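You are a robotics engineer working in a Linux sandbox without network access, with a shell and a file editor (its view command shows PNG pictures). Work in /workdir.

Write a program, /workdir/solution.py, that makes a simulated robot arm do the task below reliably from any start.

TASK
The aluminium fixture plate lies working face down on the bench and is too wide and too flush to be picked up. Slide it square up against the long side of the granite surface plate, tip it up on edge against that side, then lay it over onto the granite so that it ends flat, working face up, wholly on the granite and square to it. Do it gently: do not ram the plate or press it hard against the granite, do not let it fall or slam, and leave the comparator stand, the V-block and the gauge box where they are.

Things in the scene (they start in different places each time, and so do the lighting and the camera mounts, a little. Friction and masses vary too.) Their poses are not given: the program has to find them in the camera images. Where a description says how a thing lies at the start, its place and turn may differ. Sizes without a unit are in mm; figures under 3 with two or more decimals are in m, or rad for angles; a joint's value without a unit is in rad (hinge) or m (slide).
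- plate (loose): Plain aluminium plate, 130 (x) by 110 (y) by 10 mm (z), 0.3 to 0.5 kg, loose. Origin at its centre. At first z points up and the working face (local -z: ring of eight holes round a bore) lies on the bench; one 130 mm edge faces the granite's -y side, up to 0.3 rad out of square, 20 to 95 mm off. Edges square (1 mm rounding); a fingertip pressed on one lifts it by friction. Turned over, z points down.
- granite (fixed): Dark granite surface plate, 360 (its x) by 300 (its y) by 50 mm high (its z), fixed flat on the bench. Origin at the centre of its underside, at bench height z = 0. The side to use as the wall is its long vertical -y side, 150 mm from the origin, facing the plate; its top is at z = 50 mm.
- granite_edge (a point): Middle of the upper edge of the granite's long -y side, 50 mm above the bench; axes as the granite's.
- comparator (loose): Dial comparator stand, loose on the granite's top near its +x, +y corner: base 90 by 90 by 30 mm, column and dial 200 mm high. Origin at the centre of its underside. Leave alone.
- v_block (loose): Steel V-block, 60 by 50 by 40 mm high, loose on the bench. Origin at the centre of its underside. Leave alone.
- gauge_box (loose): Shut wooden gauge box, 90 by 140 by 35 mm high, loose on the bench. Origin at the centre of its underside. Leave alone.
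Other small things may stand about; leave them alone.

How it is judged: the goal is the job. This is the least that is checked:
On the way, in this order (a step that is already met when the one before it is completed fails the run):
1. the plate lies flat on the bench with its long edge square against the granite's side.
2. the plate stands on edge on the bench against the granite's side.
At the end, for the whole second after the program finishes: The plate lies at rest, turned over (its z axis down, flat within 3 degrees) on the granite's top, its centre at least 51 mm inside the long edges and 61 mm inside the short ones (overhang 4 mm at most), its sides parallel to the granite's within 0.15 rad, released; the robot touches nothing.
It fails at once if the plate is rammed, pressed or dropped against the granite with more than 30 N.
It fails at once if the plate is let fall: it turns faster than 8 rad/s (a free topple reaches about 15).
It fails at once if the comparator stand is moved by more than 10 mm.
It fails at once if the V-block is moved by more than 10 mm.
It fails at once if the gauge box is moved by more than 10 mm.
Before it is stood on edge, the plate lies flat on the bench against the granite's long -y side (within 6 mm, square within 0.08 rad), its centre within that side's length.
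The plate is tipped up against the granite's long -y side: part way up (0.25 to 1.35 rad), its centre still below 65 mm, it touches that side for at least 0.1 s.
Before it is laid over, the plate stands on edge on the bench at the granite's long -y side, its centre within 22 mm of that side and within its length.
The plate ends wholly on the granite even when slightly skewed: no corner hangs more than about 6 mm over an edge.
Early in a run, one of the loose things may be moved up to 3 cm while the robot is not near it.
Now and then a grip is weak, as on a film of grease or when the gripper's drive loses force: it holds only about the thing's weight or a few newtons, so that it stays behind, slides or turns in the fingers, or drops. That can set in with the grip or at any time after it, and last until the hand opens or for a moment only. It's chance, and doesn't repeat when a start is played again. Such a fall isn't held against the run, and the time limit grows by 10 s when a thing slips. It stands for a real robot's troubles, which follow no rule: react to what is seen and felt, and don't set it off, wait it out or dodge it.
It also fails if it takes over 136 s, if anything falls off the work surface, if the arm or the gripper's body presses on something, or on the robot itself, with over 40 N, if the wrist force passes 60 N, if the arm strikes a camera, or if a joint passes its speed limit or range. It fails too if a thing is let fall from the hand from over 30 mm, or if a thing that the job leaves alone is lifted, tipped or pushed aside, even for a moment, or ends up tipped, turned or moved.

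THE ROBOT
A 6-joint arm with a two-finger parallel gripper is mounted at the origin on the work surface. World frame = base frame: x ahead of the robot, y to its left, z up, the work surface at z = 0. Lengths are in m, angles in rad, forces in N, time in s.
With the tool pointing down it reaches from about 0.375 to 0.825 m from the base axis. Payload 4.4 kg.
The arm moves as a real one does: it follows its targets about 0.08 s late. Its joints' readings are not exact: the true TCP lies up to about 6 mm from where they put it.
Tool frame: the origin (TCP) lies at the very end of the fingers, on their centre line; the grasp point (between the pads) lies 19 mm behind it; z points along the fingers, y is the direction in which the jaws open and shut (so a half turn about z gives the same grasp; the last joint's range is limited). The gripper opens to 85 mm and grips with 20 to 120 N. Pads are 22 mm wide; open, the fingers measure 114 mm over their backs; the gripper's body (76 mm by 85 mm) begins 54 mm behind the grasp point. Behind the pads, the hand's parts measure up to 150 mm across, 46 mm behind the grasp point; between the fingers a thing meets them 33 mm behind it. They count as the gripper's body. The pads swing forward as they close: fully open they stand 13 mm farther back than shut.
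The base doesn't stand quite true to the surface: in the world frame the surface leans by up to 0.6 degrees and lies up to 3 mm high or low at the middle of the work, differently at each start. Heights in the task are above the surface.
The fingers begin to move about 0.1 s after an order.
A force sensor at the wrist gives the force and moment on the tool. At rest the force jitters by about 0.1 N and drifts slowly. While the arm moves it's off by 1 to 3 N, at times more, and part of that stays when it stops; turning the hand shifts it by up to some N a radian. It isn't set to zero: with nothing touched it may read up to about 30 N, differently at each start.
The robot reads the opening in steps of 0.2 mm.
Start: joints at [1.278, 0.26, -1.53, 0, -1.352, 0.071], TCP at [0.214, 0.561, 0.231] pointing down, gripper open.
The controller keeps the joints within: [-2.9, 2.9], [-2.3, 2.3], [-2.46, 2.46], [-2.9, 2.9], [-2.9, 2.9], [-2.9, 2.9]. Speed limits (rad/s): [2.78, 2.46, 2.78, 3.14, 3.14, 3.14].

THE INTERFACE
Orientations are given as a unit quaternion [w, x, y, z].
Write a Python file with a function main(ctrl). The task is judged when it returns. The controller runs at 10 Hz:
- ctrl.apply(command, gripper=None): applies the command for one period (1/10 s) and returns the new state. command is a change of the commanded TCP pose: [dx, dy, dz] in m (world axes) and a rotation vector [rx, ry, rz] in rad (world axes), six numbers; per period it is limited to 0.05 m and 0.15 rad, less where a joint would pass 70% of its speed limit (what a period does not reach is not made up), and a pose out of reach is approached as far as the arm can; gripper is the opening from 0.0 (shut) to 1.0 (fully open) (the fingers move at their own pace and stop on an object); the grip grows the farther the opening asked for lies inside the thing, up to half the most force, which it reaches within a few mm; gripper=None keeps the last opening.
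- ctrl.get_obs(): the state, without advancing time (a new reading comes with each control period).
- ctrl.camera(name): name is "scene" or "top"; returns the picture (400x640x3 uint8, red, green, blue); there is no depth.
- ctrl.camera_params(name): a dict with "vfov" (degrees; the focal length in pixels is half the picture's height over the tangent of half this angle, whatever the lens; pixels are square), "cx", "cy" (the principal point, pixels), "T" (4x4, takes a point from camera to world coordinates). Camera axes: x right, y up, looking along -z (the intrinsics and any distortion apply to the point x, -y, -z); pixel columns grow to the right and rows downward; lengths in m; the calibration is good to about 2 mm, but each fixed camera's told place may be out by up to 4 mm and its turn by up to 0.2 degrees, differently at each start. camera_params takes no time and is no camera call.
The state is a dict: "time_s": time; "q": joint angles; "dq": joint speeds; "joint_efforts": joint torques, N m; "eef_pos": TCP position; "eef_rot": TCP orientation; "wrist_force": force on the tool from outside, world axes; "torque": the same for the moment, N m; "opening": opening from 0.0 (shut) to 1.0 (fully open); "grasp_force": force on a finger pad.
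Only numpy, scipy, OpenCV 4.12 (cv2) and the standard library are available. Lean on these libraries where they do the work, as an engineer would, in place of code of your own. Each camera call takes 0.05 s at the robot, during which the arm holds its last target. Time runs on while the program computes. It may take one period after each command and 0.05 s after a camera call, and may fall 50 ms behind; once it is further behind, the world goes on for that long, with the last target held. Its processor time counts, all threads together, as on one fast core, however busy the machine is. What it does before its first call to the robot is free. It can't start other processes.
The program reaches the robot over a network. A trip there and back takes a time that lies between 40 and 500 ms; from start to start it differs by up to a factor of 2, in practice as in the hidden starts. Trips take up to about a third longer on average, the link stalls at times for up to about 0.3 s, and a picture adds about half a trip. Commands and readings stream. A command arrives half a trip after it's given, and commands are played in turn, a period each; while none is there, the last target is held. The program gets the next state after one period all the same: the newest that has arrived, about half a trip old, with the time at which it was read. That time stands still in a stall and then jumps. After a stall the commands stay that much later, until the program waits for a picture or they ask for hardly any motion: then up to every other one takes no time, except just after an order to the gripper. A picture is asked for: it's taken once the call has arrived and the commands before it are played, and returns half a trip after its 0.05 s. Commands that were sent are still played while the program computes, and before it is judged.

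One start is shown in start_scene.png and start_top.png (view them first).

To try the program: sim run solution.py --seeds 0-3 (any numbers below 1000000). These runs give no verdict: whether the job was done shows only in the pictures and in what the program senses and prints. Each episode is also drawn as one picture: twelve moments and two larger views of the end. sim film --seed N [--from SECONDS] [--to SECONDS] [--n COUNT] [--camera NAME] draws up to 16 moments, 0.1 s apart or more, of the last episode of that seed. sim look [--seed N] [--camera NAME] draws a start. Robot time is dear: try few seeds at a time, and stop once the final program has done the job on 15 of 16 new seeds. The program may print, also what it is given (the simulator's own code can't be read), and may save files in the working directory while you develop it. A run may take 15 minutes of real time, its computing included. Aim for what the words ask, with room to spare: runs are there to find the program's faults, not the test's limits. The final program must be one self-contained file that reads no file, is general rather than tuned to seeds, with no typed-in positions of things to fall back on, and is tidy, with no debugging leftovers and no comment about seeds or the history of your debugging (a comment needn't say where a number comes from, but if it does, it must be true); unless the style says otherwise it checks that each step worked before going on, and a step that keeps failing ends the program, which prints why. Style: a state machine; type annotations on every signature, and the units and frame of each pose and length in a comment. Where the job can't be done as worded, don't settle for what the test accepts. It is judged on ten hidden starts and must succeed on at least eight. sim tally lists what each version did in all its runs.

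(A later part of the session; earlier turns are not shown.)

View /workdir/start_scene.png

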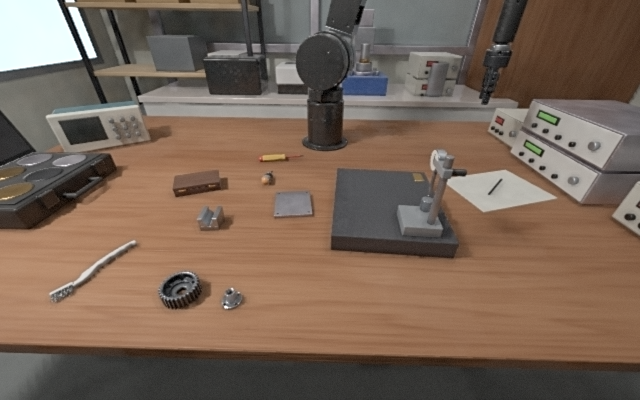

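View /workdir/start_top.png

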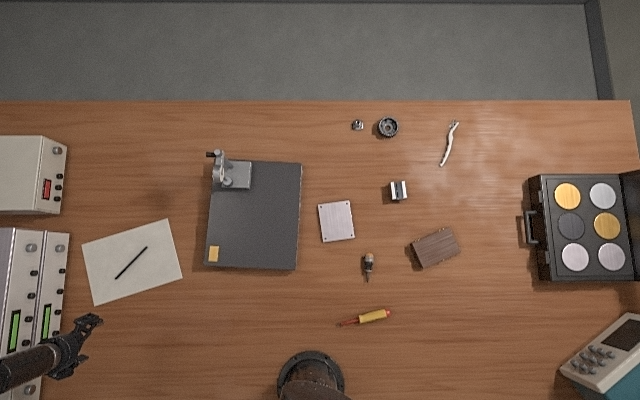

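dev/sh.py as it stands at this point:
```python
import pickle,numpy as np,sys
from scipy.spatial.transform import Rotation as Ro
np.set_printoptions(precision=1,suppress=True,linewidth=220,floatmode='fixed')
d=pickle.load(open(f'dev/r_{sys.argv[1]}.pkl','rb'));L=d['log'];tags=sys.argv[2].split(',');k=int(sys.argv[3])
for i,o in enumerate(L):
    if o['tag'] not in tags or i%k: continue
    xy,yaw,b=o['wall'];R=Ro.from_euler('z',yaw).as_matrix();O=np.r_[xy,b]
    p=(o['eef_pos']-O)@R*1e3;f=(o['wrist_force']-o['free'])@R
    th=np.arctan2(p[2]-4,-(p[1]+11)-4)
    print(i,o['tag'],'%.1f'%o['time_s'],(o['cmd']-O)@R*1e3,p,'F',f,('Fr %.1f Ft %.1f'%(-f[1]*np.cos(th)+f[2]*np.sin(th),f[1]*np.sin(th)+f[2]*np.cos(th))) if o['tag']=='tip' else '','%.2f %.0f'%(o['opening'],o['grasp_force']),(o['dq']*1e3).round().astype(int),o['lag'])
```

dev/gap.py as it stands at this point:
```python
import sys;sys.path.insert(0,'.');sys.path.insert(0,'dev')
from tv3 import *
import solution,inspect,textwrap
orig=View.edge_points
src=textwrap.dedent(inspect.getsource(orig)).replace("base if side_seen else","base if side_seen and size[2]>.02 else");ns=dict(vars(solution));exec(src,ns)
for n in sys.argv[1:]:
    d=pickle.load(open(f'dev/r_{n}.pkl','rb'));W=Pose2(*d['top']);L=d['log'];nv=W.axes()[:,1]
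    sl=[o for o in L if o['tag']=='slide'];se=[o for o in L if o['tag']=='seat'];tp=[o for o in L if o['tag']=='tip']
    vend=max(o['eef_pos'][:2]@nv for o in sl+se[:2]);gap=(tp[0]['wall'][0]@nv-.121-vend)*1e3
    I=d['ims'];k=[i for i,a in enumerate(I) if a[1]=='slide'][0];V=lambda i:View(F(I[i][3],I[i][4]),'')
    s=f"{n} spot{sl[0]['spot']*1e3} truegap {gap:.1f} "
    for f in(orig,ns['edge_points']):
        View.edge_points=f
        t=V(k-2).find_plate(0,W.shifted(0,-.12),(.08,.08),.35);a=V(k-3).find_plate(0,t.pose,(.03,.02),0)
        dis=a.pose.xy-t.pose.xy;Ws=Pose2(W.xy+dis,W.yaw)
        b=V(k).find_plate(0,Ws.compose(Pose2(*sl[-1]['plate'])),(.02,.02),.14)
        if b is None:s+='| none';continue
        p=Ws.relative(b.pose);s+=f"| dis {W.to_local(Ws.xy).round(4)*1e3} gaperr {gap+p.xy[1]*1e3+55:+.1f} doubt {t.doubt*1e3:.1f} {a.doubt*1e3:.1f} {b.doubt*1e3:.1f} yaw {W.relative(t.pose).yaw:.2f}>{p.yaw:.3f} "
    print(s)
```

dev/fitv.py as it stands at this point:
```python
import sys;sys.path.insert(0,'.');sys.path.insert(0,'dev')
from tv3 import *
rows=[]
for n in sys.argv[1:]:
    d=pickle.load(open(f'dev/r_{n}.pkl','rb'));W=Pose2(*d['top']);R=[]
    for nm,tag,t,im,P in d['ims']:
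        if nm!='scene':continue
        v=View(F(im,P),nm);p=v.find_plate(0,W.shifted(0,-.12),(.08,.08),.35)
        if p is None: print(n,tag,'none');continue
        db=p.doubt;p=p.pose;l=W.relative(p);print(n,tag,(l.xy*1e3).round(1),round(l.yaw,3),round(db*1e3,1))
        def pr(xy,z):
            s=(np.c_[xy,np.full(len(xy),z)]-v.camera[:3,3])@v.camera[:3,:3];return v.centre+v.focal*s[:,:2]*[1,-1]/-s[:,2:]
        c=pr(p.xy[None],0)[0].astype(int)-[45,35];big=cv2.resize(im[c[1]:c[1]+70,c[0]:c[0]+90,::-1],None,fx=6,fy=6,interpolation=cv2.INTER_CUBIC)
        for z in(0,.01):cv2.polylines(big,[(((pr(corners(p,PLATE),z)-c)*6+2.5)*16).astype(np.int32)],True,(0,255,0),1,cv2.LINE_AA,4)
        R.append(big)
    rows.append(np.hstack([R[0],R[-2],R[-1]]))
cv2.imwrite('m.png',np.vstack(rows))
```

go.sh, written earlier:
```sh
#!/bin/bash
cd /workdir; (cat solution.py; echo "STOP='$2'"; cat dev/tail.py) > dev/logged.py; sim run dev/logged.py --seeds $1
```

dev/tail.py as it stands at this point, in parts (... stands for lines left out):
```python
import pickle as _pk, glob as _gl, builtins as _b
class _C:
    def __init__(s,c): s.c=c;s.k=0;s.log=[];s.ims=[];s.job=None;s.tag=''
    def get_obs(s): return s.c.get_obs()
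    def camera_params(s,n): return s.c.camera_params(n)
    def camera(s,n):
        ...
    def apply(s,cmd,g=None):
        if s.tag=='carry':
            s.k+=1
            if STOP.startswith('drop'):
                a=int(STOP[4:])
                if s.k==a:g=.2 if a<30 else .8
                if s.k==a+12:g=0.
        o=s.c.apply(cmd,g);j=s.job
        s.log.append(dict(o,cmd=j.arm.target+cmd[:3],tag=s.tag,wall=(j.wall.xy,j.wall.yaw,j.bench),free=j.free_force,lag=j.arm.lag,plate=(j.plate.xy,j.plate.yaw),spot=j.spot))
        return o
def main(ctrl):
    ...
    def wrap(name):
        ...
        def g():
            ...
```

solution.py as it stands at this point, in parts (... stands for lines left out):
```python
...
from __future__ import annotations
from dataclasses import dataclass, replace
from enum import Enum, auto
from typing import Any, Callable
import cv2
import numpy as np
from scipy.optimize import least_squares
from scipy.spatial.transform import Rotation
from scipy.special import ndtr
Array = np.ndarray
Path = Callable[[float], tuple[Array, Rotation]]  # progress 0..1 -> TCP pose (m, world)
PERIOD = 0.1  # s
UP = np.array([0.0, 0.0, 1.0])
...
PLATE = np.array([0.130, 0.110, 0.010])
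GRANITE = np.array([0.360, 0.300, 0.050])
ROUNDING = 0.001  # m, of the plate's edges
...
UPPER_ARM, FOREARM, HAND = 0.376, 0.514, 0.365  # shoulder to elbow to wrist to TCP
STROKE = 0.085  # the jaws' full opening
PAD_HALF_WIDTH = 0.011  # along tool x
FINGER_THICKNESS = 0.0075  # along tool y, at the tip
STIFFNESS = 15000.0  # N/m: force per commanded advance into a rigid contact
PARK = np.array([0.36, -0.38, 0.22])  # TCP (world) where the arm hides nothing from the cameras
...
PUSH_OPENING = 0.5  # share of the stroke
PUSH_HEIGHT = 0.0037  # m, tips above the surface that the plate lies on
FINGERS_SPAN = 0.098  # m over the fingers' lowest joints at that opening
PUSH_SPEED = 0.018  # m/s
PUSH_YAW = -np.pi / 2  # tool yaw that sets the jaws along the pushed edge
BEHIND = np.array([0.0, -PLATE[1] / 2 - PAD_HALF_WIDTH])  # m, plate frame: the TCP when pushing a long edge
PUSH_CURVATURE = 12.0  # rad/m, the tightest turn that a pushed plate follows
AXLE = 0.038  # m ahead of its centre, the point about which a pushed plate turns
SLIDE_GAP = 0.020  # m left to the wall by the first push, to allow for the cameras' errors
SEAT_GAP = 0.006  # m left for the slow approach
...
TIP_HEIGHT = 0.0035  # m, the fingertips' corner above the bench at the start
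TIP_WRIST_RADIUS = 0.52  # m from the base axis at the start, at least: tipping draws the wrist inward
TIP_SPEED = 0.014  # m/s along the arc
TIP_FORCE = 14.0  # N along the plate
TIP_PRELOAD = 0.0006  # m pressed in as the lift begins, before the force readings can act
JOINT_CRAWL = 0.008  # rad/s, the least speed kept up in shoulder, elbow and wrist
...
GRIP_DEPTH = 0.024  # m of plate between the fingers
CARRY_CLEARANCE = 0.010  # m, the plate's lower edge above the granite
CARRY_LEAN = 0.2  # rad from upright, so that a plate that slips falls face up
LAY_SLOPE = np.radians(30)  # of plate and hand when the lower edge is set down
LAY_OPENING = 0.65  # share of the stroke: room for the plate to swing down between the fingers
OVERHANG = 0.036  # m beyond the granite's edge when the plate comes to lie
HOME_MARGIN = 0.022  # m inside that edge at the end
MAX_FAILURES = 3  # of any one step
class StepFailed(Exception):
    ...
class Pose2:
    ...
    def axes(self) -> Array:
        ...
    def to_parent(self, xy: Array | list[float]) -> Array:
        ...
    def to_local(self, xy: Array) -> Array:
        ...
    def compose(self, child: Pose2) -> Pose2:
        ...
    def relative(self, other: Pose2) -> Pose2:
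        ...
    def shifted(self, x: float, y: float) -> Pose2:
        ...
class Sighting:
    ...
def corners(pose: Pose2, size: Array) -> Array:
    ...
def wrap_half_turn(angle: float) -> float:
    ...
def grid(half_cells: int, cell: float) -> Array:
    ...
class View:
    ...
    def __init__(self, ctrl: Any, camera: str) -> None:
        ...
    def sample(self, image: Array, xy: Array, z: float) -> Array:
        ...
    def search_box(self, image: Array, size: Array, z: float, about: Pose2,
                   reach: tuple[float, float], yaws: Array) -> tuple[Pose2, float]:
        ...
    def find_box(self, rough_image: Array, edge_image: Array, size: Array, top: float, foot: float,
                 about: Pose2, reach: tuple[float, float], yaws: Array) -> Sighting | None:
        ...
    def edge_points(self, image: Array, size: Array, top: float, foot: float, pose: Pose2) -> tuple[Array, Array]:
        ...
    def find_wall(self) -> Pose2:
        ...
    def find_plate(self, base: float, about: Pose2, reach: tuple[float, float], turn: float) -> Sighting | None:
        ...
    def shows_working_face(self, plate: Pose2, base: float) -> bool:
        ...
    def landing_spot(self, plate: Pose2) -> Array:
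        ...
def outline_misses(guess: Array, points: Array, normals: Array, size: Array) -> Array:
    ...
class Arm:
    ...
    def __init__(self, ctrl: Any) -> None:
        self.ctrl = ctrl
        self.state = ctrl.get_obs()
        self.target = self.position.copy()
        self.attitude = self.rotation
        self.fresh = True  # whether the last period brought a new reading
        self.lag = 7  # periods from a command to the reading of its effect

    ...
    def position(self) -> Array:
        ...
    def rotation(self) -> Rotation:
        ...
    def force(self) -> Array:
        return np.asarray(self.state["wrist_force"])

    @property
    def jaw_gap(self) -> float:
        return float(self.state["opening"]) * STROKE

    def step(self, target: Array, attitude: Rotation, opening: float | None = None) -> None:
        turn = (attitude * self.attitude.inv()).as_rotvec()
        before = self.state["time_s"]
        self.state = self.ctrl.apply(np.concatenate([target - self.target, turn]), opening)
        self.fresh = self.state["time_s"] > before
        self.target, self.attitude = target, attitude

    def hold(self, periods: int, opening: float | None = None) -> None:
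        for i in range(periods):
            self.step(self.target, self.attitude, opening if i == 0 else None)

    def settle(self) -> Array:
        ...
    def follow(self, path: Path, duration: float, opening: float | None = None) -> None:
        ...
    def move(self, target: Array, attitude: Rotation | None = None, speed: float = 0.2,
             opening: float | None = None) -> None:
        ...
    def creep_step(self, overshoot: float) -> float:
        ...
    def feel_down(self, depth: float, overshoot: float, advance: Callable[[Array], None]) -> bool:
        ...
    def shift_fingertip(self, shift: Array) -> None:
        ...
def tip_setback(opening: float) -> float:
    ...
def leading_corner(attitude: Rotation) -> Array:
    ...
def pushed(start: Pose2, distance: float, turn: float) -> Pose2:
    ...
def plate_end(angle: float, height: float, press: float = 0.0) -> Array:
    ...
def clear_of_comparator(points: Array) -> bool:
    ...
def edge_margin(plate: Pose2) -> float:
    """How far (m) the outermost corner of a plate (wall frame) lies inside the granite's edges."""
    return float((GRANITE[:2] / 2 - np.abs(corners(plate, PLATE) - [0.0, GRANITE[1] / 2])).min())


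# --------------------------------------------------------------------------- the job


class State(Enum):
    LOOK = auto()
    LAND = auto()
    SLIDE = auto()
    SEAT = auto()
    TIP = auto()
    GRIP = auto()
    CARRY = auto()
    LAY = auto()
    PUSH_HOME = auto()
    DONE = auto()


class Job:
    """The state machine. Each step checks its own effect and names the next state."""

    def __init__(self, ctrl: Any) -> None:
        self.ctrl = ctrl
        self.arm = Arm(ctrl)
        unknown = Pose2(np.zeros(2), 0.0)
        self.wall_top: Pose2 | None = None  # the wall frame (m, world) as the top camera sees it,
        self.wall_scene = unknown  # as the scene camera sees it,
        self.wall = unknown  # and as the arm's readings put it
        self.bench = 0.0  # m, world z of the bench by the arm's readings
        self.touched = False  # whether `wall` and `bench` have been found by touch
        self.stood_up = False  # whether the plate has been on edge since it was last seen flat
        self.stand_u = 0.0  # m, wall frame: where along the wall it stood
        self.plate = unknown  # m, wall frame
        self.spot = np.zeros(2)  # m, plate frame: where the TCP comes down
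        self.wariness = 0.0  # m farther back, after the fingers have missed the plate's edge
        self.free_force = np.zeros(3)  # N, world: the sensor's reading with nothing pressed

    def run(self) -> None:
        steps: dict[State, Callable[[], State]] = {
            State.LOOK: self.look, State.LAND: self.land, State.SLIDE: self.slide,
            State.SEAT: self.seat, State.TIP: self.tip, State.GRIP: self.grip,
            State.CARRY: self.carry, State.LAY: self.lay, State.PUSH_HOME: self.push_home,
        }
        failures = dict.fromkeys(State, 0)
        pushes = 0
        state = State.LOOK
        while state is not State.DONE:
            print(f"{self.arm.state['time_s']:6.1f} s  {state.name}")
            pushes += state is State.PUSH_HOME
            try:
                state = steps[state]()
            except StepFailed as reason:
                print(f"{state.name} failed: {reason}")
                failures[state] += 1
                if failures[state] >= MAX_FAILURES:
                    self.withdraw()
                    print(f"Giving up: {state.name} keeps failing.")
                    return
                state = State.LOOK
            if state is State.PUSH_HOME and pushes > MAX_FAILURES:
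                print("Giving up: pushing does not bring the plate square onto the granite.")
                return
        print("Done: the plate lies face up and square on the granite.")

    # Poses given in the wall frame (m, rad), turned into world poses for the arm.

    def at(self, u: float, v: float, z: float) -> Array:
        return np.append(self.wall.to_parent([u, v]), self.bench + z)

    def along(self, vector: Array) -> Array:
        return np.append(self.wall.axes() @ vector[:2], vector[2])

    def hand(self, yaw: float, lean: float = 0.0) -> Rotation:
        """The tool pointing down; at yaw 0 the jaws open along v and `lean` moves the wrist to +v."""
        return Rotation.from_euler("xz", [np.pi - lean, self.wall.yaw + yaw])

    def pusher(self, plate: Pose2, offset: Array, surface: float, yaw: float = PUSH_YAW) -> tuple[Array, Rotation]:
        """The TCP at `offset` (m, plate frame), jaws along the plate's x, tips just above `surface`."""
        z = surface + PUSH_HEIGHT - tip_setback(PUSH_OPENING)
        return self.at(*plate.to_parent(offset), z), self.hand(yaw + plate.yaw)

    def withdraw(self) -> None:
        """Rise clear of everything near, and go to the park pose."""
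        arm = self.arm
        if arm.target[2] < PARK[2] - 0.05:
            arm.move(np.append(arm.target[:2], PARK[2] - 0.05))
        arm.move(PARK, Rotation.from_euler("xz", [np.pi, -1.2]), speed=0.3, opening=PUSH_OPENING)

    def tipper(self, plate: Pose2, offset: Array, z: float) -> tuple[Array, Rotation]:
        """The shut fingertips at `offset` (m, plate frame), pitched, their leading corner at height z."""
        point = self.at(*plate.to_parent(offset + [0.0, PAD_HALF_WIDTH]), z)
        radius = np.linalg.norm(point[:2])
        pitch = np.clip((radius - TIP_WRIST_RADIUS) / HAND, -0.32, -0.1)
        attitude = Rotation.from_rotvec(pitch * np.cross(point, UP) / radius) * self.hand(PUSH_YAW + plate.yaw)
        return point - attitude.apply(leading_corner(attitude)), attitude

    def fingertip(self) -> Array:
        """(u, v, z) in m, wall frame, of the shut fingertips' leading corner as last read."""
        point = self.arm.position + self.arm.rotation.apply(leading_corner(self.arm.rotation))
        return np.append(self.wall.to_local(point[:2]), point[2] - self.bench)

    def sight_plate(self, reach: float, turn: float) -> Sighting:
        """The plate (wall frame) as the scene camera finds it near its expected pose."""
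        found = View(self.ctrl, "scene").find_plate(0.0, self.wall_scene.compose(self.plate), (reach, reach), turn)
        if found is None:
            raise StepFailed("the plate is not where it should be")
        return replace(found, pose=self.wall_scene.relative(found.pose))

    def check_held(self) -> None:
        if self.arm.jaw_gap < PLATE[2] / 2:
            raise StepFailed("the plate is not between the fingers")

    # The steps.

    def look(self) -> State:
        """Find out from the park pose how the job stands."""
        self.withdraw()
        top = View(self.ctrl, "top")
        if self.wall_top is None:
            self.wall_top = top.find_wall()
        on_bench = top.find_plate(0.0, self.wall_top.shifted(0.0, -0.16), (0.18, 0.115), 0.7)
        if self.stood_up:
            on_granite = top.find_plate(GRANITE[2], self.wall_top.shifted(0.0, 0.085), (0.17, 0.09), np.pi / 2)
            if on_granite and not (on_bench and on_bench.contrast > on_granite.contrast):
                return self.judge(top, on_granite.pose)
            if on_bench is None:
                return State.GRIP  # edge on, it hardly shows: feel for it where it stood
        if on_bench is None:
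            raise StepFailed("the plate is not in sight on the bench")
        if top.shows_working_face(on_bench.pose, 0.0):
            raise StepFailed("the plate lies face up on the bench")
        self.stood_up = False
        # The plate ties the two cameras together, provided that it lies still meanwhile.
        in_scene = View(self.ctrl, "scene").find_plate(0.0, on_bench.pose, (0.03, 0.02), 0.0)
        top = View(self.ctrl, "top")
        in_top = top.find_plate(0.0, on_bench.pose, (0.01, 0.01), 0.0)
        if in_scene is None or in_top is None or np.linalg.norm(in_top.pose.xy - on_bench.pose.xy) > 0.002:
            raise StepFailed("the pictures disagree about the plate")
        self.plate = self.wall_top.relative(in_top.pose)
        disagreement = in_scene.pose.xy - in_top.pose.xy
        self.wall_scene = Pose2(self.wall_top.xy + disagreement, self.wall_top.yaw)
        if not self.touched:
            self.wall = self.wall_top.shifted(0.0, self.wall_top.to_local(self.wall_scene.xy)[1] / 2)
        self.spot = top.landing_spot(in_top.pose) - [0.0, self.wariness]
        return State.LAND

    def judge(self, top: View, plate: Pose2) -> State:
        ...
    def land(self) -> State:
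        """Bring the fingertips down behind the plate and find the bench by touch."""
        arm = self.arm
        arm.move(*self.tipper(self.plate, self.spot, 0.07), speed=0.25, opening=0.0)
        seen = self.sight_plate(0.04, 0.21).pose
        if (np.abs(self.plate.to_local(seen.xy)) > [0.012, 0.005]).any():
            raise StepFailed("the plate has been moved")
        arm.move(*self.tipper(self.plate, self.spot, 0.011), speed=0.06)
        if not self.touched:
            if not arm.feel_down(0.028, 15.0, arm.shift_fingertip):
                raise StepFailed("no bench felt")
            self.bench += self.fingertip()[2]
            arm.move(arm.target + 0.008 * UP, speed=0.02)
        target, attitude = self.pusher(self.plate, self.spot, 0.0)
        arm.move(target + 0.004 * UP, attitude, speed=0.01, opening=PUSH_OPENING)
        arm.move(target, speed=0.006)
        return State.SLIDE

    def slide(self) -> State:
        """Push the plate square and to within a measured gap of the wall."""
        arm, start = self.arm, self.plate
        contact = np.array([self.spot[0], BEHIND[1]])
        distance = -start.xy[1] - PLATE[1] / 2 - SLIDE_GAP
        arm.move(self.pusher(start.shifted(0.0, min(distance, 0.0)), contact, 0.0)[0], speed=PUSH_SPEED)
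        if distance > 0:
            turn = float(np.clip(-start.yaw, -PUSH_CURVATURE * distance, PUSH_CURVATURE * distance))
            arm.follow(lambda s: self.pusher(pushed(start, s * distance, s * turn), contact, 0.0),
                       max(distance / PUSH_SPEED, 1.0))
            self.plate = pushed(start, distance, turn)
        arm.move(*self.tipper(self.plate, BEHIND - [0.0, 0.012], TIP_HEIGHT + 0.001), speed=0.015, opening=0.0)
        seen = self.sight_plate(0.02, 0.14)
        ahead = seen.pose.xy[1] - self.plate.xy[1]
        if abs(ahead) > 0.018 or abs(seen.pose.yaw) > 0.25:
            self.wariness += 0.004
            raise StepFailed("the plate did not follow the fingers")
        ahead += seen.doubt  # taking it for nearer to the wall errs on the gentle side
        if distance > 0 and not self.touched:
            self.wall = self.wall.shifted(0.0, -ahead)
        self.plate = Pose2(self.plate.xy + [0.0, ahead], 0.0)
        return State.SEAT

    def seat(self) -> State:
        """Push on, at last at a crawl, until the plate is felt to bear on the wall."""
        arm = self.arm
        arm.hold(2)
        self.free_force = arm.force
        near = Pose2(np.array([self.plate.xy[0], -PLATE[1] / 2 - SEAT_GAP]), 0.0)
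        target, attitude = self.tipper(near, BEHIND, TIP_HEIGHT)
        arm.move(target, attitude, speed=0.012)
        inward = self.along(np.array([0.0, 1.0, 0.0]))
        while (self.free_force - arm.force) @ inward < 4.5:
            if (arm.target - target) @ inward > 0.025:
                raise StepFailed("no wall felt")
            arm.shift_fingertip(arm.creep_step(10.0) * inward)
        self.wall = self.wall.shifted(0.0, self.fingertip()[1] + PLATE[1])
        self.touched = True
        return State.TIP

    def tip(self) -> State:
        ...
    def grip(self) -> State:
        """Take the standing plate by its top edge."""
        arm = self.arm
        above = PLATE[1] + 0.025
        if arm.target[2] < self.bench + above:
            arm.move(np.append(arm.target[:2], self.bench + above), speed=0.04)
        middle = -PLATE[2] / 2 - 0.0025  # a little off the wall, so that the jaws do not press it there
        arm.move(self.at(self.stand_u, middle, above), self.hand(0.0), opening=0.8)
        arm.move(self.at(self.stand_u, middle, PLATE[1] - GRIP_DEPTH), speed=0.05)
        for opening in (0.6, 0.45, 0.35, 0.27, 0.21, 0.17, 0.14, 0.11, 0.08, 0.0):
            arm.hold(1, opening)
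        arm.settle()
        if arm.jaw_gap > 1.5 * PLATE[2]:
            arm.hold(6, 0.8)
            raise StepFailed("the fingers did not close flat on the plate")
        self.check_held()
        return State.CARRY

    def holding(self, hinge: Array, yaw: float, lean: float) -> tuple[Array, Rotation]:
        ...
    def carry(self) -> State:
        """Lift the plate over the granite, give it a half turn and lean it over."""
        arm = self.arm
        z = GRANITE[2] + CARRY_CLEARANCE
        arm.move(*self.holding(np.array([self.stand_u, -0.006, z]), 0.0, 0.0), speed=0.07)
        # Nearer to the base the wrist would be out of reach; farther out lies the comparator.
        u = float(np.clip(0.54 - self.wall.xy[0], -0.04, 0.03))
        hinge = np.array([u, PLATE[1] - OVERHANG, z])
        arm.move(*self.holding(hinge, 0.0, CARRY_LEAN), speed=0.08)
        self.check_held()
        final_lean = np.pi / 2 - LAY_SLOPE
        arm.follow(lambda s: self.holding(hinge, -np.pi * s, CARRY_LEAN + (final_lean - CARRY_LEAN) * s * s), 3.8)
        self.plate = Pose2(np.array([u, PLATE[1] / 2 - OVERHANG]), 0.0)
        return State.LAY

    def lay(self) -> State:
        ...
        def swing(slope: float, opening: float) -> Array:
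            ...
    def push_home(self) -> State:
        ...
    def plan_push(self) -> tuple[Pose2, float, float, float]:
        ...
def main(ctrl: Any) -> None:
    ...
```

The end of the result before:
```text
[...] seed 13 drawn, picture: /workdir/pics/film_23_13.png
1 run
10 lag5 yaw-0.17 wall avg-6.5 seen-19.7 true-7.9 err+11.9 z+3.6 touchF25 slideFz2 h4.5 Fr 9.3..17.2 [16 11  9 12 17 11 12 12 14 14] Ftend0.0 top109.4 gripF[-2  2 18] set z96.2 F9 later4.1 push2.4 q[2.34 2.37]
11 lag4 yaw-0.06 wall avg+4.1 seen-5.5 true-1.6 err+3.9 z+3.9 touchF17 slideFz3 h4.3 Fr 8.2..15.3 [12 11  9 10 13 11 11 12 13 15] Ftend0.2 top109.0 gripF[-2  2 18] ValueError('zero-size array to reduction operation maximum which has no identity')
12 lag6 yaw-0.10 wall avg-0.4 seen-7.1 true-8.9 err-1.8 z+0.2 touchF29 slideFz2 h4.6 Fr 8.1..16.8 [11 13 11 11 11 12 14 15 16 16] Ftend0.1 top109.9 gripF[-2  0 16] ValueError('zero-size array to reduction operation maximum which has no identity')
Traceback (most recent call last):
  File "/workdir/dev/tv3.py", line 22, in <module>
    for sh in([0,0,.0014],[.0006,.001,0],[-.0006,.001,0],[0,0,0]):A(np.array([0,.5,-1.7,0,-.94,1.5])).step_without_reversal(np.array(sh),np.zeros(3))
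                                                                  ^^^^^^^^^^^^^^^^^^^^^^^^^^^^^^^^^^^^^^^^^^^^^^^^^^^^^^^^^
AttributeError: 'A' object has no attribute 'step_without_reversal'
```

```bash
cd /workdir; python3 dev/sh.py 11 carry,lay 3 | cut -c1-100; python3 dev/gap.py 10 12; python3 dev/fitv.py 10 12; sim film --seed 16 --from 46 --to 55 --n 12
```

View /workdir/pics/film_22_16.png

View /workdir/m.png

```text
444 carry 47.3 [-22.9  -7.9  93.6] [-23.1  -6.9  86.0] F [-2.7  0.7 18.0]  0.10 61 [ 0  0  2 -1  0  
447 carry 47.6 [-22.9  -9.5 121.0] [-23.1  -6.9  86.0] F [-2.6  0.4 18.0]  0.10 61 [ 1  1 -1  2 -1  
450 carry 47.9 [-22.9 -10.9 143.9] [-28.4  -7.0  96.2] F [-1.1 -1.2 -5.4]  0.10 58 [   0 -147   54  
453 carry 48.2 [-22.1  -4.8 146.0] [-21.2  -8.9 134.3] F [-0.5 -0.9  0.1]  0.20 0 [ -22 -103   85   
456 carry 48.5 [-18.7  21.1 145.8] [-22.3 -10.7 147.3] F [-0.6 -1.2 -0.3]  0.20 0 [  0   0   2 -19 -
459 carry 48.8 [-14.4  54.1 145.5] [-19.9   0.8 149.3] F [-0.5 -2.2 -0.1]  0.20 0 [ 299    1   -1 -1
462 carry 49.1 [-11.0  80.0 145.3] [-17.0  32.6 148.8] F [ 0.1 -1.3  0.1]  0.20 0 [ 354   88   39 -2
465 carry 49.3 [-10.1  86.2 145.3] [-13.9  56.8 148.4] F [-0.3 -1.7 -0.6]  0.20 0 [ 317  121   88 -2
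468 carry 49.6 [ -9.0  86.2 145.3] [-10.6  82.1 147.1] F [-0.7 -0.9 -0.1]  0.00 0 [149 100  73 -93 -
471 carry 50.0 [ -6.7  86.3 145.2] [-10.1  86.7 146.7] F [-0.5 -1.3 -0.4]  0.00 0 [  1  28  60  -2 -
474 carry 50.2 [ -2.9  86.3 144.9] [ -7.5  86.7 147.8] F [-1.1 -1.4 -0.4]  0.00 0 [ -27  122  138   
477 carry 50.6 [  2.9  85.5 144.4] [ -4.8  86.5 147.4] F [-0.3 -0.7  0.1]  0.00 0 [ -45  188  235   
480 carry 50.9 [ 10.9  82.2 143.1] [ -0.5  86.4 147.1] F [-0.8 -0.5 -0.0]  0.00 0 [ -85  273  343  1
483 carry 51.2 [ 19.6  74.0 140.8] [  5.8  85.0 146.2] F [-1.5  0.1 -0.1]  0.00 0 [-157  360  464  2
486 carry 51.5 [ 25.8  60.1 137.0] [ 14.2  80.2 144.1] F [-0.7  0.2  0.2]  0.00 0 [-261  407  527  3
489 carry 51.8 [ 25.9  42.3 131.5] [ 21.8  71.4 140.7] F [ 0.5 -0.2  0.3]  0.00 0 [-354  371  462  4
492 carry 52.1 [ 19.0  25.0 124.6] [ 27.2  54.5 134.6] F [0.0 0.7 0.3]  0.00 0 [-443  194  162  555 
495 carry 52.4 [  7.6  12.1 117.2] [ 29.2  35.7 131.7] F [1.8 0.1 0.2]  0.00 0 [-469   -3 -141  572 
498 carry 52.7 [ -3.5   4.9 111.0] [ 14.9  18.8 119.9] F [ 1.4  0.5 -0.3]  0.00 0 [-425 -123 -438  5
501 carry 53.0 [ -9.8   2.2 107.6] [  3.4   8.0 114.8] F [ 0.6 -0.8  0.0]  0.00 0 [-329 -129 -436  3
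504 lay 53.2 [-10.2   2.0 107.3] [ -4.9   4.4 113.1] F [ 9.8  1.9 37.3]  -0.00 18 [-204  -86 -284  2
507 lay 53.6 [-10.2   2.0 107.3] [ -8.9   3.0 113.3] F [12.1  1.4 54.4]  -0.00 27 [-6 -2 -7  9  4  0
510 lay 53.9 [-10.2   2.0 106.1] [ -8.9   3.1 113.3] F [11.5  1.4 53.9]  -0.00 27 [ 1 -1  0  0 -2 -1
513 lay 54.2 [-10.2   2.0 104.8] [ -8.9   3.0 113.3] F [11.1  1.3 54.0]  -0.00 27 [ 0  0  1 -1  0  1
516 lay 54.4 [-10.2   2.0 103.6] [ -8.8   3.0 113.2] F [ 7.2  1.8 57.4]  -0.00 29 [ 0 -1  0  0  1 -2
10 spot[  0. -84.] truegap 19.4 | dis [ -6.7 -13.1] gaperr +8.7 doubt 0.1 4.7 2.8 yaw -0.23>0.012 | dis [ -6.7 -13.1] gaperr +8.7 doubt 0.1 4.7 2.8 yaw -0.23>0.012 
12 spot[  0. -84.] truegap 13.7 | dis [ 1.8 -0.9] gaperr -2.1 doubt 0.2 1.8 0.4 yaw -0.30>-0.001 | dis [ 1.8 -0.9] gaperr -2.1 doubt 0.2 1.8 0.4 yaw -0.30>-0.001 
10 look [ -12.6 -108.1] -0.242 4.4
10 land [ -12.6 -108.4] -0.231 4.4
10 slide [ -1.3 -78.8] 0.011 2.8
12 look [ -37.9 -101.5] -0.311 1.8
12 land [ -37.7 -101. ] -0.31 2.1
12 slide [-23.7 -71.7] -0.0 0.4
picture: /workdir/pics/part_1_16.png
```

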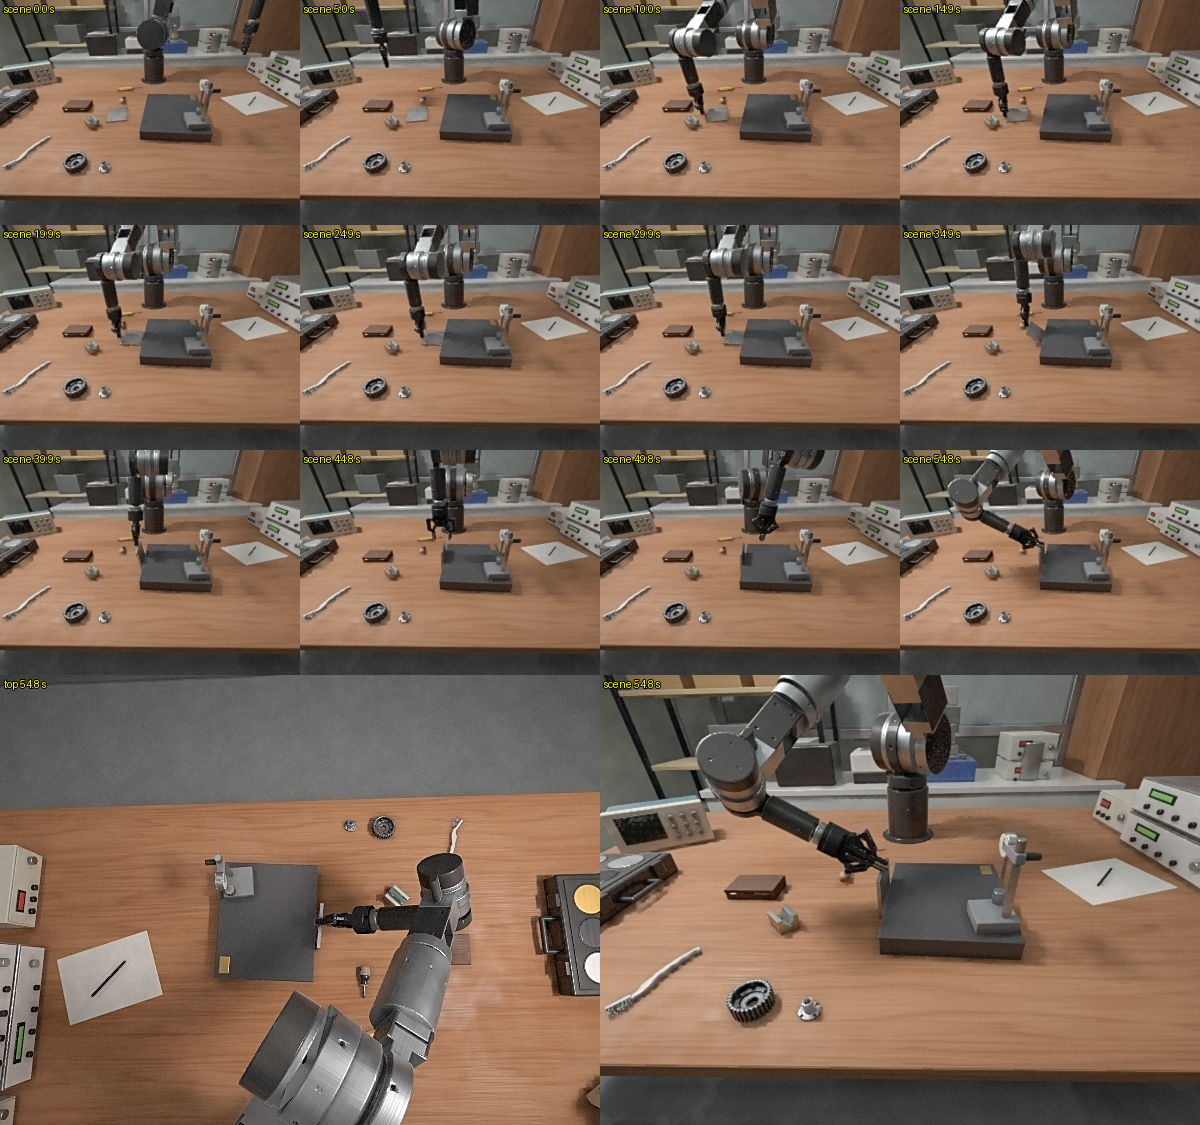

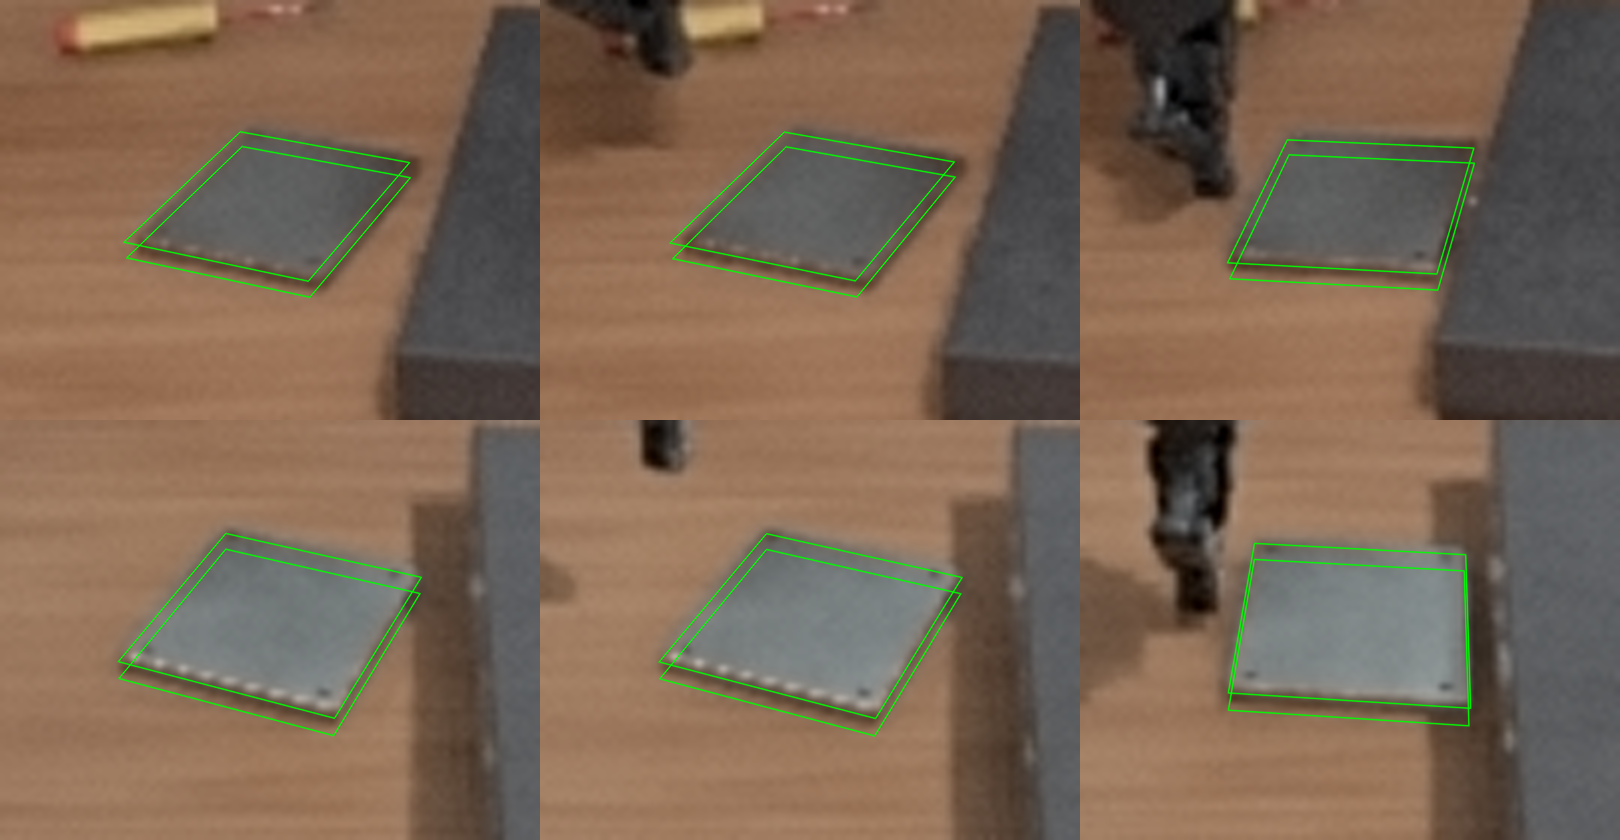

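```bash
cd /workdir && python3 - <<'E'
s=open('solution.py').read()
def rep(a,b):
    global s
    assert a in s,a
    s=s.replace(a,b)
def between(a,b,new):
    global s
    i=s.index(a);j=s.index(b,i);s=s[:i]+new+s[j:]
between("    def check_held","    # The steps.","")
rep("        self.lag = 7 ","        self.carrying = False  # while set, every period checks that the plate is still held\n        self.empty_readings = 0\n        self.lag = 7 ")
rep('''        self.target, self.attitude = target, attitude
''','''        self.target, self.attitude = target, attitude
        self.empty_readings = self.empty_readings + self.fresh if self.empty else 0
        if self.carrying and self.empty_readings >= 2:
            self.carrying = False
            raise StepFailed("the plate has slipped from the fingers")
''')
rep('''    def step(self''','''    @property
    def empty(self) -> bool:
        return self.jaw_gap < PLATE[2] / 2 or self.state["grasp_force"] < 0.3

    def step(self''')
rep('''        if arm.jaw_gap > 1.5 * PLATE[2]:
            arm.hold(6, 0.8)
            raise StepFailed("the fingers did not close flat on the plate")
        self.check_held()
''','''        if arm.empty or arm.jaw_gap > 1.5 * PLATE[2]:
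            arm.hold(6, 0.8)
            raise StepFailed("the fingers did not close on the plate")
        arm.carrying = True
''')
rep("speed=0.08)\n        self.check_held()\n","speed=0.08)\n")
rep("        self.check_held()\n        start","        arm.carrying = False\n        start")
rep('''        if arm.target[2] < PARK[2] - 0.05:
            arm.move(np.append(arm.target[:2], PARK[2] - 0.05))''','''        if arm.target[2] < PARK[2] - 0.01:
            arm.move(np.append(arm.target[:2], PARK[2]))''')
rep("        ahead += seen.doubt  # taking it for nearer to the wall errs on the gentle side\n","        ahead = max(ahead + seen.doubt + self.scene_doubt, 0.0)  # in doubt, take it for nearer to the wall\n")
rep("        if not self.touched:\n            self.wall = self.wall_top","        self.scene_doubt = in_scene.doubt\n        if not self.touched:\n            self.wall = self.wall_top")
rep("        self.bench = 0.0 ","        self.scene_doubt = 0.0  # m, of `wall_scene` along v\n        self.bench = 0.0 ")
rep("@ inward > 0.025","@ inward > 0.035")
open('solution.py','w').write(s)
E
sed -i 's/if s.k==a+12:g=0./if s.k==a+(4 if a<30 else 12):g=0./' dev/tail.py; dev/go.sh 16 drop6; sed -n '/^class Job/,$p' solution.py
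```

```text
seed 16: ran (57.45 s, 0.4 s of it while the program computed)
  peaks (forces smoothed over 0.04 s; joint_speed as a share of its limit): {'wrist_N': 24.4, 'joint_speed': 0.54}
  printed:
       0.0 s  LOOK
       3.0 s  LAND
      13.3 s  SLIDE
      19.3 s  SEAT
      28.5 s  TIP
      42.1 s  GRIP
      47.1 s  CARRY
    CARRY failed: the plate has slipped from the fingers
      48.4 s  LOOK
    LOOK failed: the pictures disagree about the plate
      50.1 s  LOOK
    LOOK failed: the pictures disagree about the plate
      52.1 s  LOOK
    LOOK failed: the pictures disagree about the plate
    Giving up: LOOK keeps failing.
    log 13
seed 16 drawn, picture: /workdir/pics/film_24_16.png
1 run
class Job:
    """The state machine. Each step checks its own effect and names the next state."""

    def __init__(self, ctrl: Any) -> None:
        self.ctrl = ctrl
        self.arm = Arm(ctrl)
        unknown = Pose2(np.zeros(2), 0.0)
        self.wall_top: Pose2 | None = None  # the wall frame (m, world) as the top camera sees it,
        self.wall_scene = unknown  # as the scene camera sees it,
        self.wall = unknown  # and as the arm's readings put it
        self.scene_doubt = 0.0  # m, of `wall_scene` along v
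        self.bench = 0.0  # m, world z of the bench by the arm's readings
        self.touched = False  # whether `wall` and `bench` have been found by touch
        self.stood_up = False  # whether the plate has been on edge since it was last seen flat
        self.stand_u = 0.0  # m, wall frame: where along the wall it stood
        self.plate = unknown  # m, wall frame
        self.spot = np.zeros(2)  # m, plate frame: where the TCP comes down
        self.wariness = 0.0  # m farther back, after the fingers have missed the plate's edge
        self.free_force = np.zeros(3)  # N, world: the sensor's reading with nothing pressed

    def run(self) -> None:
        steps: dict[State, Callable[[], State]] = {
            State.LOOK: self.look, State.LAND: self.land, State.SLIDE: self.slide,
            State.SEAT: self.seat, State.TIP: self.tip, State.GRIP: self.grip,
            State.CARRY: self.carry, State.LAY: self.lay, State.PUSH_HOME: self.push_home,
        }
        failures = dict.fromkeys(State, 0)
        pushes = 0
        state = State.LOOK
        while state is not State.DONE:
            print(f"{self.arm.state['time_s']:6.1f} s  {state.name}")
            pushes += state is State.PUSH_HOME
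            try:
                state = steps[state]()
            except StepFailed as reason:
                print(f"{state.name} failed: {reason}")
                failures[state] += 1
                if failures[state] >= MAX_FAILURES:
                    self.withdraw()
                    print(f"Giving up: {state.name} keeps failing.")
                    return
                state = State.LOOK
            if state is State.PUSH_HOME and pushes > MAX_FAILURES:
                print("Giving up: pushing does not bring the plate square onto the granite.")
                return
        print("Done: the plate lies face up and square on the granite.")

    # Poses given in the wall frame (m, rad), turned into world poses for the arm.

    def at(self, u: float, v: float, z: float) -> Array:
        return np.append(self.wall.to_parent([u, v]), self.bench + z)

    def along(self, vector: Array) -> Array:
        return np.append(self.wall.axes() @ vector[:2], vector[2])

    def hand(self, yaw: float, lean: float = 0.0) -> Rotation:
        """The tool pointing down; at yaw 0 the jaws open along v and `lean` moves the wrist to +v."""
        return Rotation.from_euler("xz", [np.pi - lean, self.wall.yaw + yaw])

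    def pusher(self, plate: Pose2, offset: Array, surface: float, yaw: float = PUSH_YAW) -> tuple[Array, Rotation]:
        """The TCP at `offset` (m, plate frame), jaws along the plate's x, tips just above `surface`."""
        z = surface + PUSH_HEIGHT - tip_setback(PUSH_OPENING)
        return self.at(*plate.to_parent(offset), z), self.hand(yaw + plate.yaw)

    def withdraw(self) -> None:
        """Rise clear of everything near, and go to the park pose."""
        arm = self.arm
        if arm.target[2] < PARK[2] - 0.01:
            arm.move(np.append(arm.target[:2], PARK[2]))
        arm.move(PARK, Rotation.from_euler("xz", [np.pi, -1.2]), speed=0.3, opening=PUSH_OPENING)

    def tipper(self, plate: Pose2, offset: Array, z: float) -> tuple[Array, Rotation]:
        """The shut fingertips at `offset` (m, plate frame), pitched, their leading corner at height z."""
        point = self.at(*plate.to_parent(offset + [0.0, PAD_HALF_WIDTH]), z)
        radius = np.linalg.norm(point[:2])
        pitch = np.clip((radius - TIP_WRIST_RADIUS) / HAND, -0.32, -0.1)
        attitude = Rotation.from_rotvec(pitch * np.cross(point, UP) / radius) * self.hand(PUSH_YAW + plate.yaw)
        return point - attitude.apply(leading_corner(attitude)), attitude

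    def fingertip(self) -> Array:
        """(u, v, z) in m, wall frame, of the shut fingertips' leading corner as last read."""
        point = self.arm.position + self.arm.rotation.apply(leading_corner(self.arm.rotation))
        return np.append(self.wall.to_local(point[:2]), point[2] - self.bench)

    def sight_plate(self, reach: float, turn: float) -> Sighting:
        """The plate (wall frame) as the scene camera finds it near its expected pose."""
        found = View(self.ctrl, "scene").find_plate(0.0, self.wall_scene.compose(self.plate), (reach, reach), turn)
        if found is None:
            raise StepFailed("the plate is not where it should be")
        return replace(found, pose=self.wall_scene.relative(found.pose))

    # The steps.

    def look(self) -> State:
        """Find out from the park pose how the job stands."""
        self.withdraw()
        top = View(self.ctrl, "top")
        if self.wall_top is None:
            self.wall_top = top.find_wall()
        on_bench = top.find_plate(0.0, self.wall_top.shifted(0.0, -0.16), (0.18, 0.115), 0.7)
        if self.stood_up:
            on_granite = top.find_plate(GRANITE[2], self.wall_top.shifted(0.0, 0.085), (0.17, 0.09), np.pi / 2)
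            if on_granite and not (on_bench and on_bench.contrast > on_granite.contrast):
                return self.judge(top, on_granite.pose)
            if on_bench is None:
                return State.GRIP  # edge on, it hardly shows: feel for it where it stood
        if on_bench is None:
            raise StepFailed("the plate is not in sight on the bench")
        if top.shows_working_face(on_bench.pose, 0.0):
            raise StepFailed("the plate lies face up on the bench")
        self.stood_up = False
        # The plate ties the two cameras together, provided that it lies still meanwhile.
        in_scene = View(self.ctrl, "scene").find_plate(0.0, on_bench.pose, (0.03, 0.02), 0.0)
        top = View(self.ctrl, "top")
        in_top = top.find_plate(0.0, on_bench.pose, (0.01, 0.01), 0.0)
        if in_scene is None or in_top is None or np.linalg.norm(in_top.pose.xy - on_bench.pose.xy) > 0.002:
            raise StepFailed("the pictures disagree about the plate")
        self.plate = self.wall_top.relative(in_top.pose)
        disagreement = in_scene.pose.xy - in_top.pose.xy
        self.wall_scene = Pose2(self.wall_top.xy + disagreement, self.wall_top.yaw)
        self.scene_doubt = in_scene.doubt
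        if not self.touched:
            self.wall = self.wall_top.shifted(0.0, self.wall_top.to_local(self.wall_scene.xy)[1] / 2)
        self.spot = top.landing_spot(in_top.pose) - [0.0, self.wariness]
        return State.LAND

    def judge(self, top: View, plate: Pose2) -> State:
        """Decide what is left to do for a plate (world) that lies on the granite."""
        if not top.shows_working_face(plate, GRANITE[2]):
            raise StepFailed("the plate lies face down on the granite")
        local = self.wall_top.relative(plate)
        self.plate = Pose2(local.xy, wrap_half_turn(local.yaw))
        margin = edge_margin(self.plate)
        print(f"On the granite: {margin * 1000:.0f} mm inside its edges, {self.plate.yaw:+.3f} rad out of square.")
        return State.DONE if margin > 0.005 and abs(self.plate.yaw) < 0.07 else State.PUSH_HOME

    def land(self) -> State:
        """Bring the fingertips down behind the plate and find the bench by touch."""
        arm = self.arm
        arm.move(*self.tipper(self.plate, self.spot, 0.07), speed=0.25, opening=0.0)
        seen = self.sight_plate(0.04, 0.21).pose
        if (np.abs(self.plate.to_local(seen.xy)) > [0.012, 0.005]).any():
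            raise StepFailed("the plate has been moved")
        arm.move(*self.tipper(self.plate, self.spot, 0.011), speed=0.06)
        if not self.touched:
            if not arm.feel_down(0.028, 15.0, arm.shift_fingertip):
                raise StepFailed("no bench felt")
            self.bench += self.fingertip()[2]
            arm.move(arm.target + 0.008 * UP, speed=0.02)
        target, attitude = self.pusher(self.plate, self.spot, 0.0)
        arm.move(target + 0.004 * UP, attitude, speed=0.01, opening=PUSH_OPENING)
        arm.move(target, speed=0.006)
        return State.SLIDE

    def slide(self) -> State:
        """Push the plate square and to within a measured gap of the wall."""
        arm, start = self.arm, self.plate
        contact = np.array([self.spot[0], BEHIND[1]])
        distance = -start.xy[1] - PLATE[1] / 2 - SLIDE_GAP
        arm.move(self.pusher(start.shifted(0.0, min(distance, 0.0)), contact, 0.0)[0], speed=PUSH_SPEED)
        if distance > 0:
            turn = float(np.clip(-start.yaw, -PUSH_CURVATURE * distance, PUSH_CURVATURE * distance))
            arm.follow(lambda s: self.pusher(pushed(start, s * distance, s * turn), contact, 0.0),
                       max(distance / PUSH_SPEED, 1.0))
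            self.plate = pushed(start, distance, turn)
        arm.move(*self.tipper(self.plate, BEHIND - [0.0, 0.012], TIP_HEIGHT + 0.001), speed=0.015, opening=0.0)
        seen = self.sight_plate(0.02, 0.14)
        ahead = seen.pose.xy[1] - self.plate.xy[1]
        if abs(ahead) > 0.018 or abs(seen.pose.yaw) > 0.25:
            self.wariness += 0.004
            raise StepFailed("the plate did not follow the fingers")
        ahead = max(ahead + seen.doubt + self.scene_doubt, 0.0)  # in doubt, take it for nearer to the wall
        if distance > 0 and not self.touched:
            self.wall = self.wall.shifted(0.0, -ahead)
        self.plate = Pose2(self.plate.xy + [0.0, ahead], 0.0)
        return State.SEAT

    def seat(self) -> State:
        """Push on, at last at a crawl, until the plate is felt to bear on the wall."""
        arm = self.arm
        arm.hold(2)
        self.free_force = arm.force
        near = Pose2(np.array([self.plate.xy[0], -PLATE[1] / 2 - SEAT_GAP]), 0.0)
        target, attitude = self.tipper(near, BEHIND, TIP_HEIGHT)
        arm.move(target, attitude, speed=0.012)
        inward = self.along(np.array([0.0, 1.0, 0.0]))
        while (self.free_force - arm.force) @ inward < 4.5:
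            if (arm.target - target) @ inward > 0.035:
                raise StepFailed("no wall felt")
            arm.shift_fingertip(arm.creep_step(10.0) * inward)
        self.wall = self.wall.shifted(0.0, self.fingertip()[1] + PLATE[1])
        self.touched = True
        return State.TIP

    def tip(self) -> State:
        """Carry the plate's outer end up its arc by friction, holding the force along the plate."""
        arm = self.arm
        height = self.fingertip()[2]
        angles = np.linspace(0.0, np.pi / 2 + 0.1, 200)
        arc = np.array([plate_end(a, height) for a in angles])
        angle, press, speed, slack = 0.0, TIP_FORCE / STIFFNESS, 0.0, 0
        unseen = [0.0] * arm.lag  # the corrections (m) that the readings do not show yet
        while angle < np.pi / 2:
            reached = angles[np.argmin(np.linalg.norm(arc[:, 1:] - self.fingertip()[1:], axis=1))]
            force = (arm.force - self.free_force) @ self.along(np.array([0.0, -np.cos(reached), np.sin(reached)]))
            slack = slack + 1 if force < 1.0 else 0
            if slack > 8:
                raise StepFailed("the plate slid off the fingertips")
            correction = 0.0
            if arm.fresh and angle > 0.1:
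                correction = 0.3 * ((TIP_FORCE - force) / STIFFNESS - sum(unseen))
            unseen = unseen[1:] + [correction]
            speed = min(speed + 0.0015, TIP_SPEED, 0.003 + 0.1 * (np.pi / 2 - angle))
            ahead = min(angle + speed * PERIOD / PLATE[1], np.pi / 2)
            deeper = press + correction + TIP_PRELOAD * np.diff(np.minimum([angle, ahead], 0.13))[0] / 0.13
            shift = plate_end(ahead, height, deeper) - plate_end(angle, height, press)
            angle, press = ahead, deeper
            arm.shift_fingertip(self.along(shift))
        self.stood_up = True
        self.stand_u = float(self.plate.xy[0])
        return State.GRIP

    def grip(self) -> State:
        """Take the standing plate by its top edge."""
        arm = self.arm
        above = PLATE[1] + 0.025
        if arm.target[2] < self.bench + above:
            arm.move(np.append(arm.target[:2], self.bench + above), speed=0.04)
        middle = -PLATE[2] / 2 - 0.0025  # a little off the wall, so that the jaws do not press it there
        arm.move(self.at(self.stand_u, middle, above), self.hand(0.0), opening=0.8)
        arm.move(self.at(self.stand_u, middle, PLATE[1] - GRIP_DEPTH), speed=0.05)
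        for opening in (0.6, 0.45, 0.35, 0.27, 0.21, 0.17, 0.14, 0.11, 0.08, 0.0):
            arm.hold(1, opening)
        arm.settle()
        if arm.empty or arm.jaw_gap > 1.5 * PLATE[2]:
            arm.hold(6, 0.8)
            raise StepFailed("the fingers did not close on the plate")
        arm.carrying = True
        return State.CARRY

    def holding(self, hinge: Array, yaw: float, lean: float) -> tuple[Array, Rotation]:
        """The TCP's pose that puts the held plate's lower edge (back face) at `hinge` (m, wall frame)."""
        attitude = self.hand(yaw, lean)
        return self.at(*hinge) - attitude.apply([0.0, -PLATE[2] / 2, PLATE[1] - GRIP_DEPTH]), attitude

    def carry(self) -> State:
        """Lift the plate over the granite, give it a half turn and lean it over."""
        arm = self.arm
        z = GRANITE[2] + CARRY_CLEARANCE
        arm.move(*self.holding(np.array([self.stand_u, -0.006, z]), 0.0, 0.0), speed=0.07)
        # Nearer to the base the wrist would be out of reach; farther out lies the comparator.
        u = float(np.clip(0.54 - self.wall.xy[0], -0.04, 0.03))
        hinge = np.array([u, PLATE[1] - OVERHANG, z])
        arm.move(*self.holding(hinge, 0.0, CARRY_LEAN), speed=0.08)
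        final_lean = np.pi / 2 - LAY_SLOPE
        arm.follow(lambda s: self.holding(hinge, -np.pi * s, CARRY_LEAN + (final_lean - CARRY_LEAN) * s * s), 3.8)
        self.plate = Pose2(np.array([u, PLATE[1] / 2 - OVERHANG]), 0.0)
        return State.LAY

    def lay(self) -> State:
        """Set the lower edge down, then let the held edge down on the lower finger."""
        arm = self.arm
        arm.feel_down(CARRY_CLEARANCE + 0.01, 25.0, lambda shift: arm.step(arm.target + shift, arm.attitude))
        arm.carrying = False
        start, attitude = arm.target, arm.attitude
        shut = PLATE[2] / STROKE

        def swing(slope: float, opening: float) -> Array:
            """The TCP (m, world) that keeps the lower pad under the plate's edge at `slope`."""
            edge = PLATE[1] * np.array([0.0, np.cos(LAY_SLOPE) - np.cos(slope), np.sin(slope) - np.sin(LAY_SLOPE)])
            pad = [0.0, -(opening - shut) * STROKE / 2, tip_setback(shut) - tip_setback(opening)]
            return start + self.along(edge) - attitude.apply(pad)

        # Opening the jaws lowers the plate the first part of the way, the arm the rest.
        for opening in np.linspace(shut, LAY_OPENING, 16):
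            slope = LAY_SLOPE - (opening - shut) * STROKE / 2 / PLATE[1]
            arm.step(swing(slope, opening), attitude, float(opening))
        arm.follow(lambda s: (swing(slope + s * (-0.06 - slope), LAY_OPENING), attitude), 3.5)
        arm.move(arm.target + self.along(np.array([0.0, -0.045, 0.01])), speed=0.05)
        arm.move(arm.target + 0.06 * UP, speed=0.1)
        return State.PUSH_HOME

    def push_home(self) -> State:
        """Push the plate wholly and squarely onto the granite."""
        arm = self.arm
        start, half_depth, distance, turn = self.plan_push()
        behind = np.array([0.0, -half_depth - PAD_HALF_WIDTH - 0.015])
        contact = np.array([0.0, -half_depth - PAD_HALF_WIDTH])
        # Of the two like grasps, take the one that keeps the last joint within its range.
        easiest = np.arctan2(*self.wall.xy[::-1]) - self.wall.yaw - 0.9
        yaw = PUSH_YAW + np.pi * round((easiest - PUSH_YAW - start.yaw - turn / 2) / np.pi)
        target, attitude = self.pusher(start, behind, GRANITE[2], yaw)
        arm.move(target + 0.045 * UP, attitude, speed=0.25, opening=PUSH_OPENING)
        arm.move(target, speed=0.045)
        arm.move(self.pusher(start, contact, GRANITE[2], yaw)[0], speed=PUSH_SPEED)
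        arm.follow(lambda s: self.pusher(pushed(start, s * distance, s * turn), contact, GRANITE[2], yaw),
                   max(distance / PUSH_SPEED / 1.5, 1.0))
        arm.move(self.pusher(pushed(start, distance, turn), behind, GRANITE[2] + 0.005, yaw)[0], speed=0.04)
        return State.LOOK

    def plan_push(self) -> tuple[Pose2, float, float, float]:
        """The best single push on the granite.

        Returns the plate's frame (wall frame) with y turned into the direction of the push,
        half the plate's size that way (m), and the push's distance (m) and turn (rad).
        """
        best, least = None, np.inf
        for quarters in range(4):
            side = quarters * np.pi / 2
            start = Pose2(self.plate.xy, self.plate.yaw + side)
            half_depth = PLATE[1 - quarters % 2] / 2
            for distance in np.arange(0.006, 0.2, 0.004):
                turn = float(np.clip(-self.plate.yaw, -PUSH_CURVATURE * distance, PUSH_CURVATURE * distance))
                stages = [pushed(start, s * distance, s * turn) for s in (0.5, 1.0)]
                plates = [Pose2(p.xy, p.yaw - side) for p in stages]
                swept = np.vstack([corners(p, PLATE) for p in plates] + [start.to_parent([[0.0, -half_depth - 0.06]])])
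                cost = 10 * max(HOME_MARGIN - edge_margin(plates[-1]), 0.0) + abs(plates[-1].yaw) + distance
                if clear_of_comparator(swept) and cost < least:
                    best, least = (start, half_depth, float(distance), turn), cost
        if best is None:
            raise StepFailed("no push keeps clear of the comparator")
        return best


def main(ctrl: Any) -> None:
    Job(ctrl).run()
```

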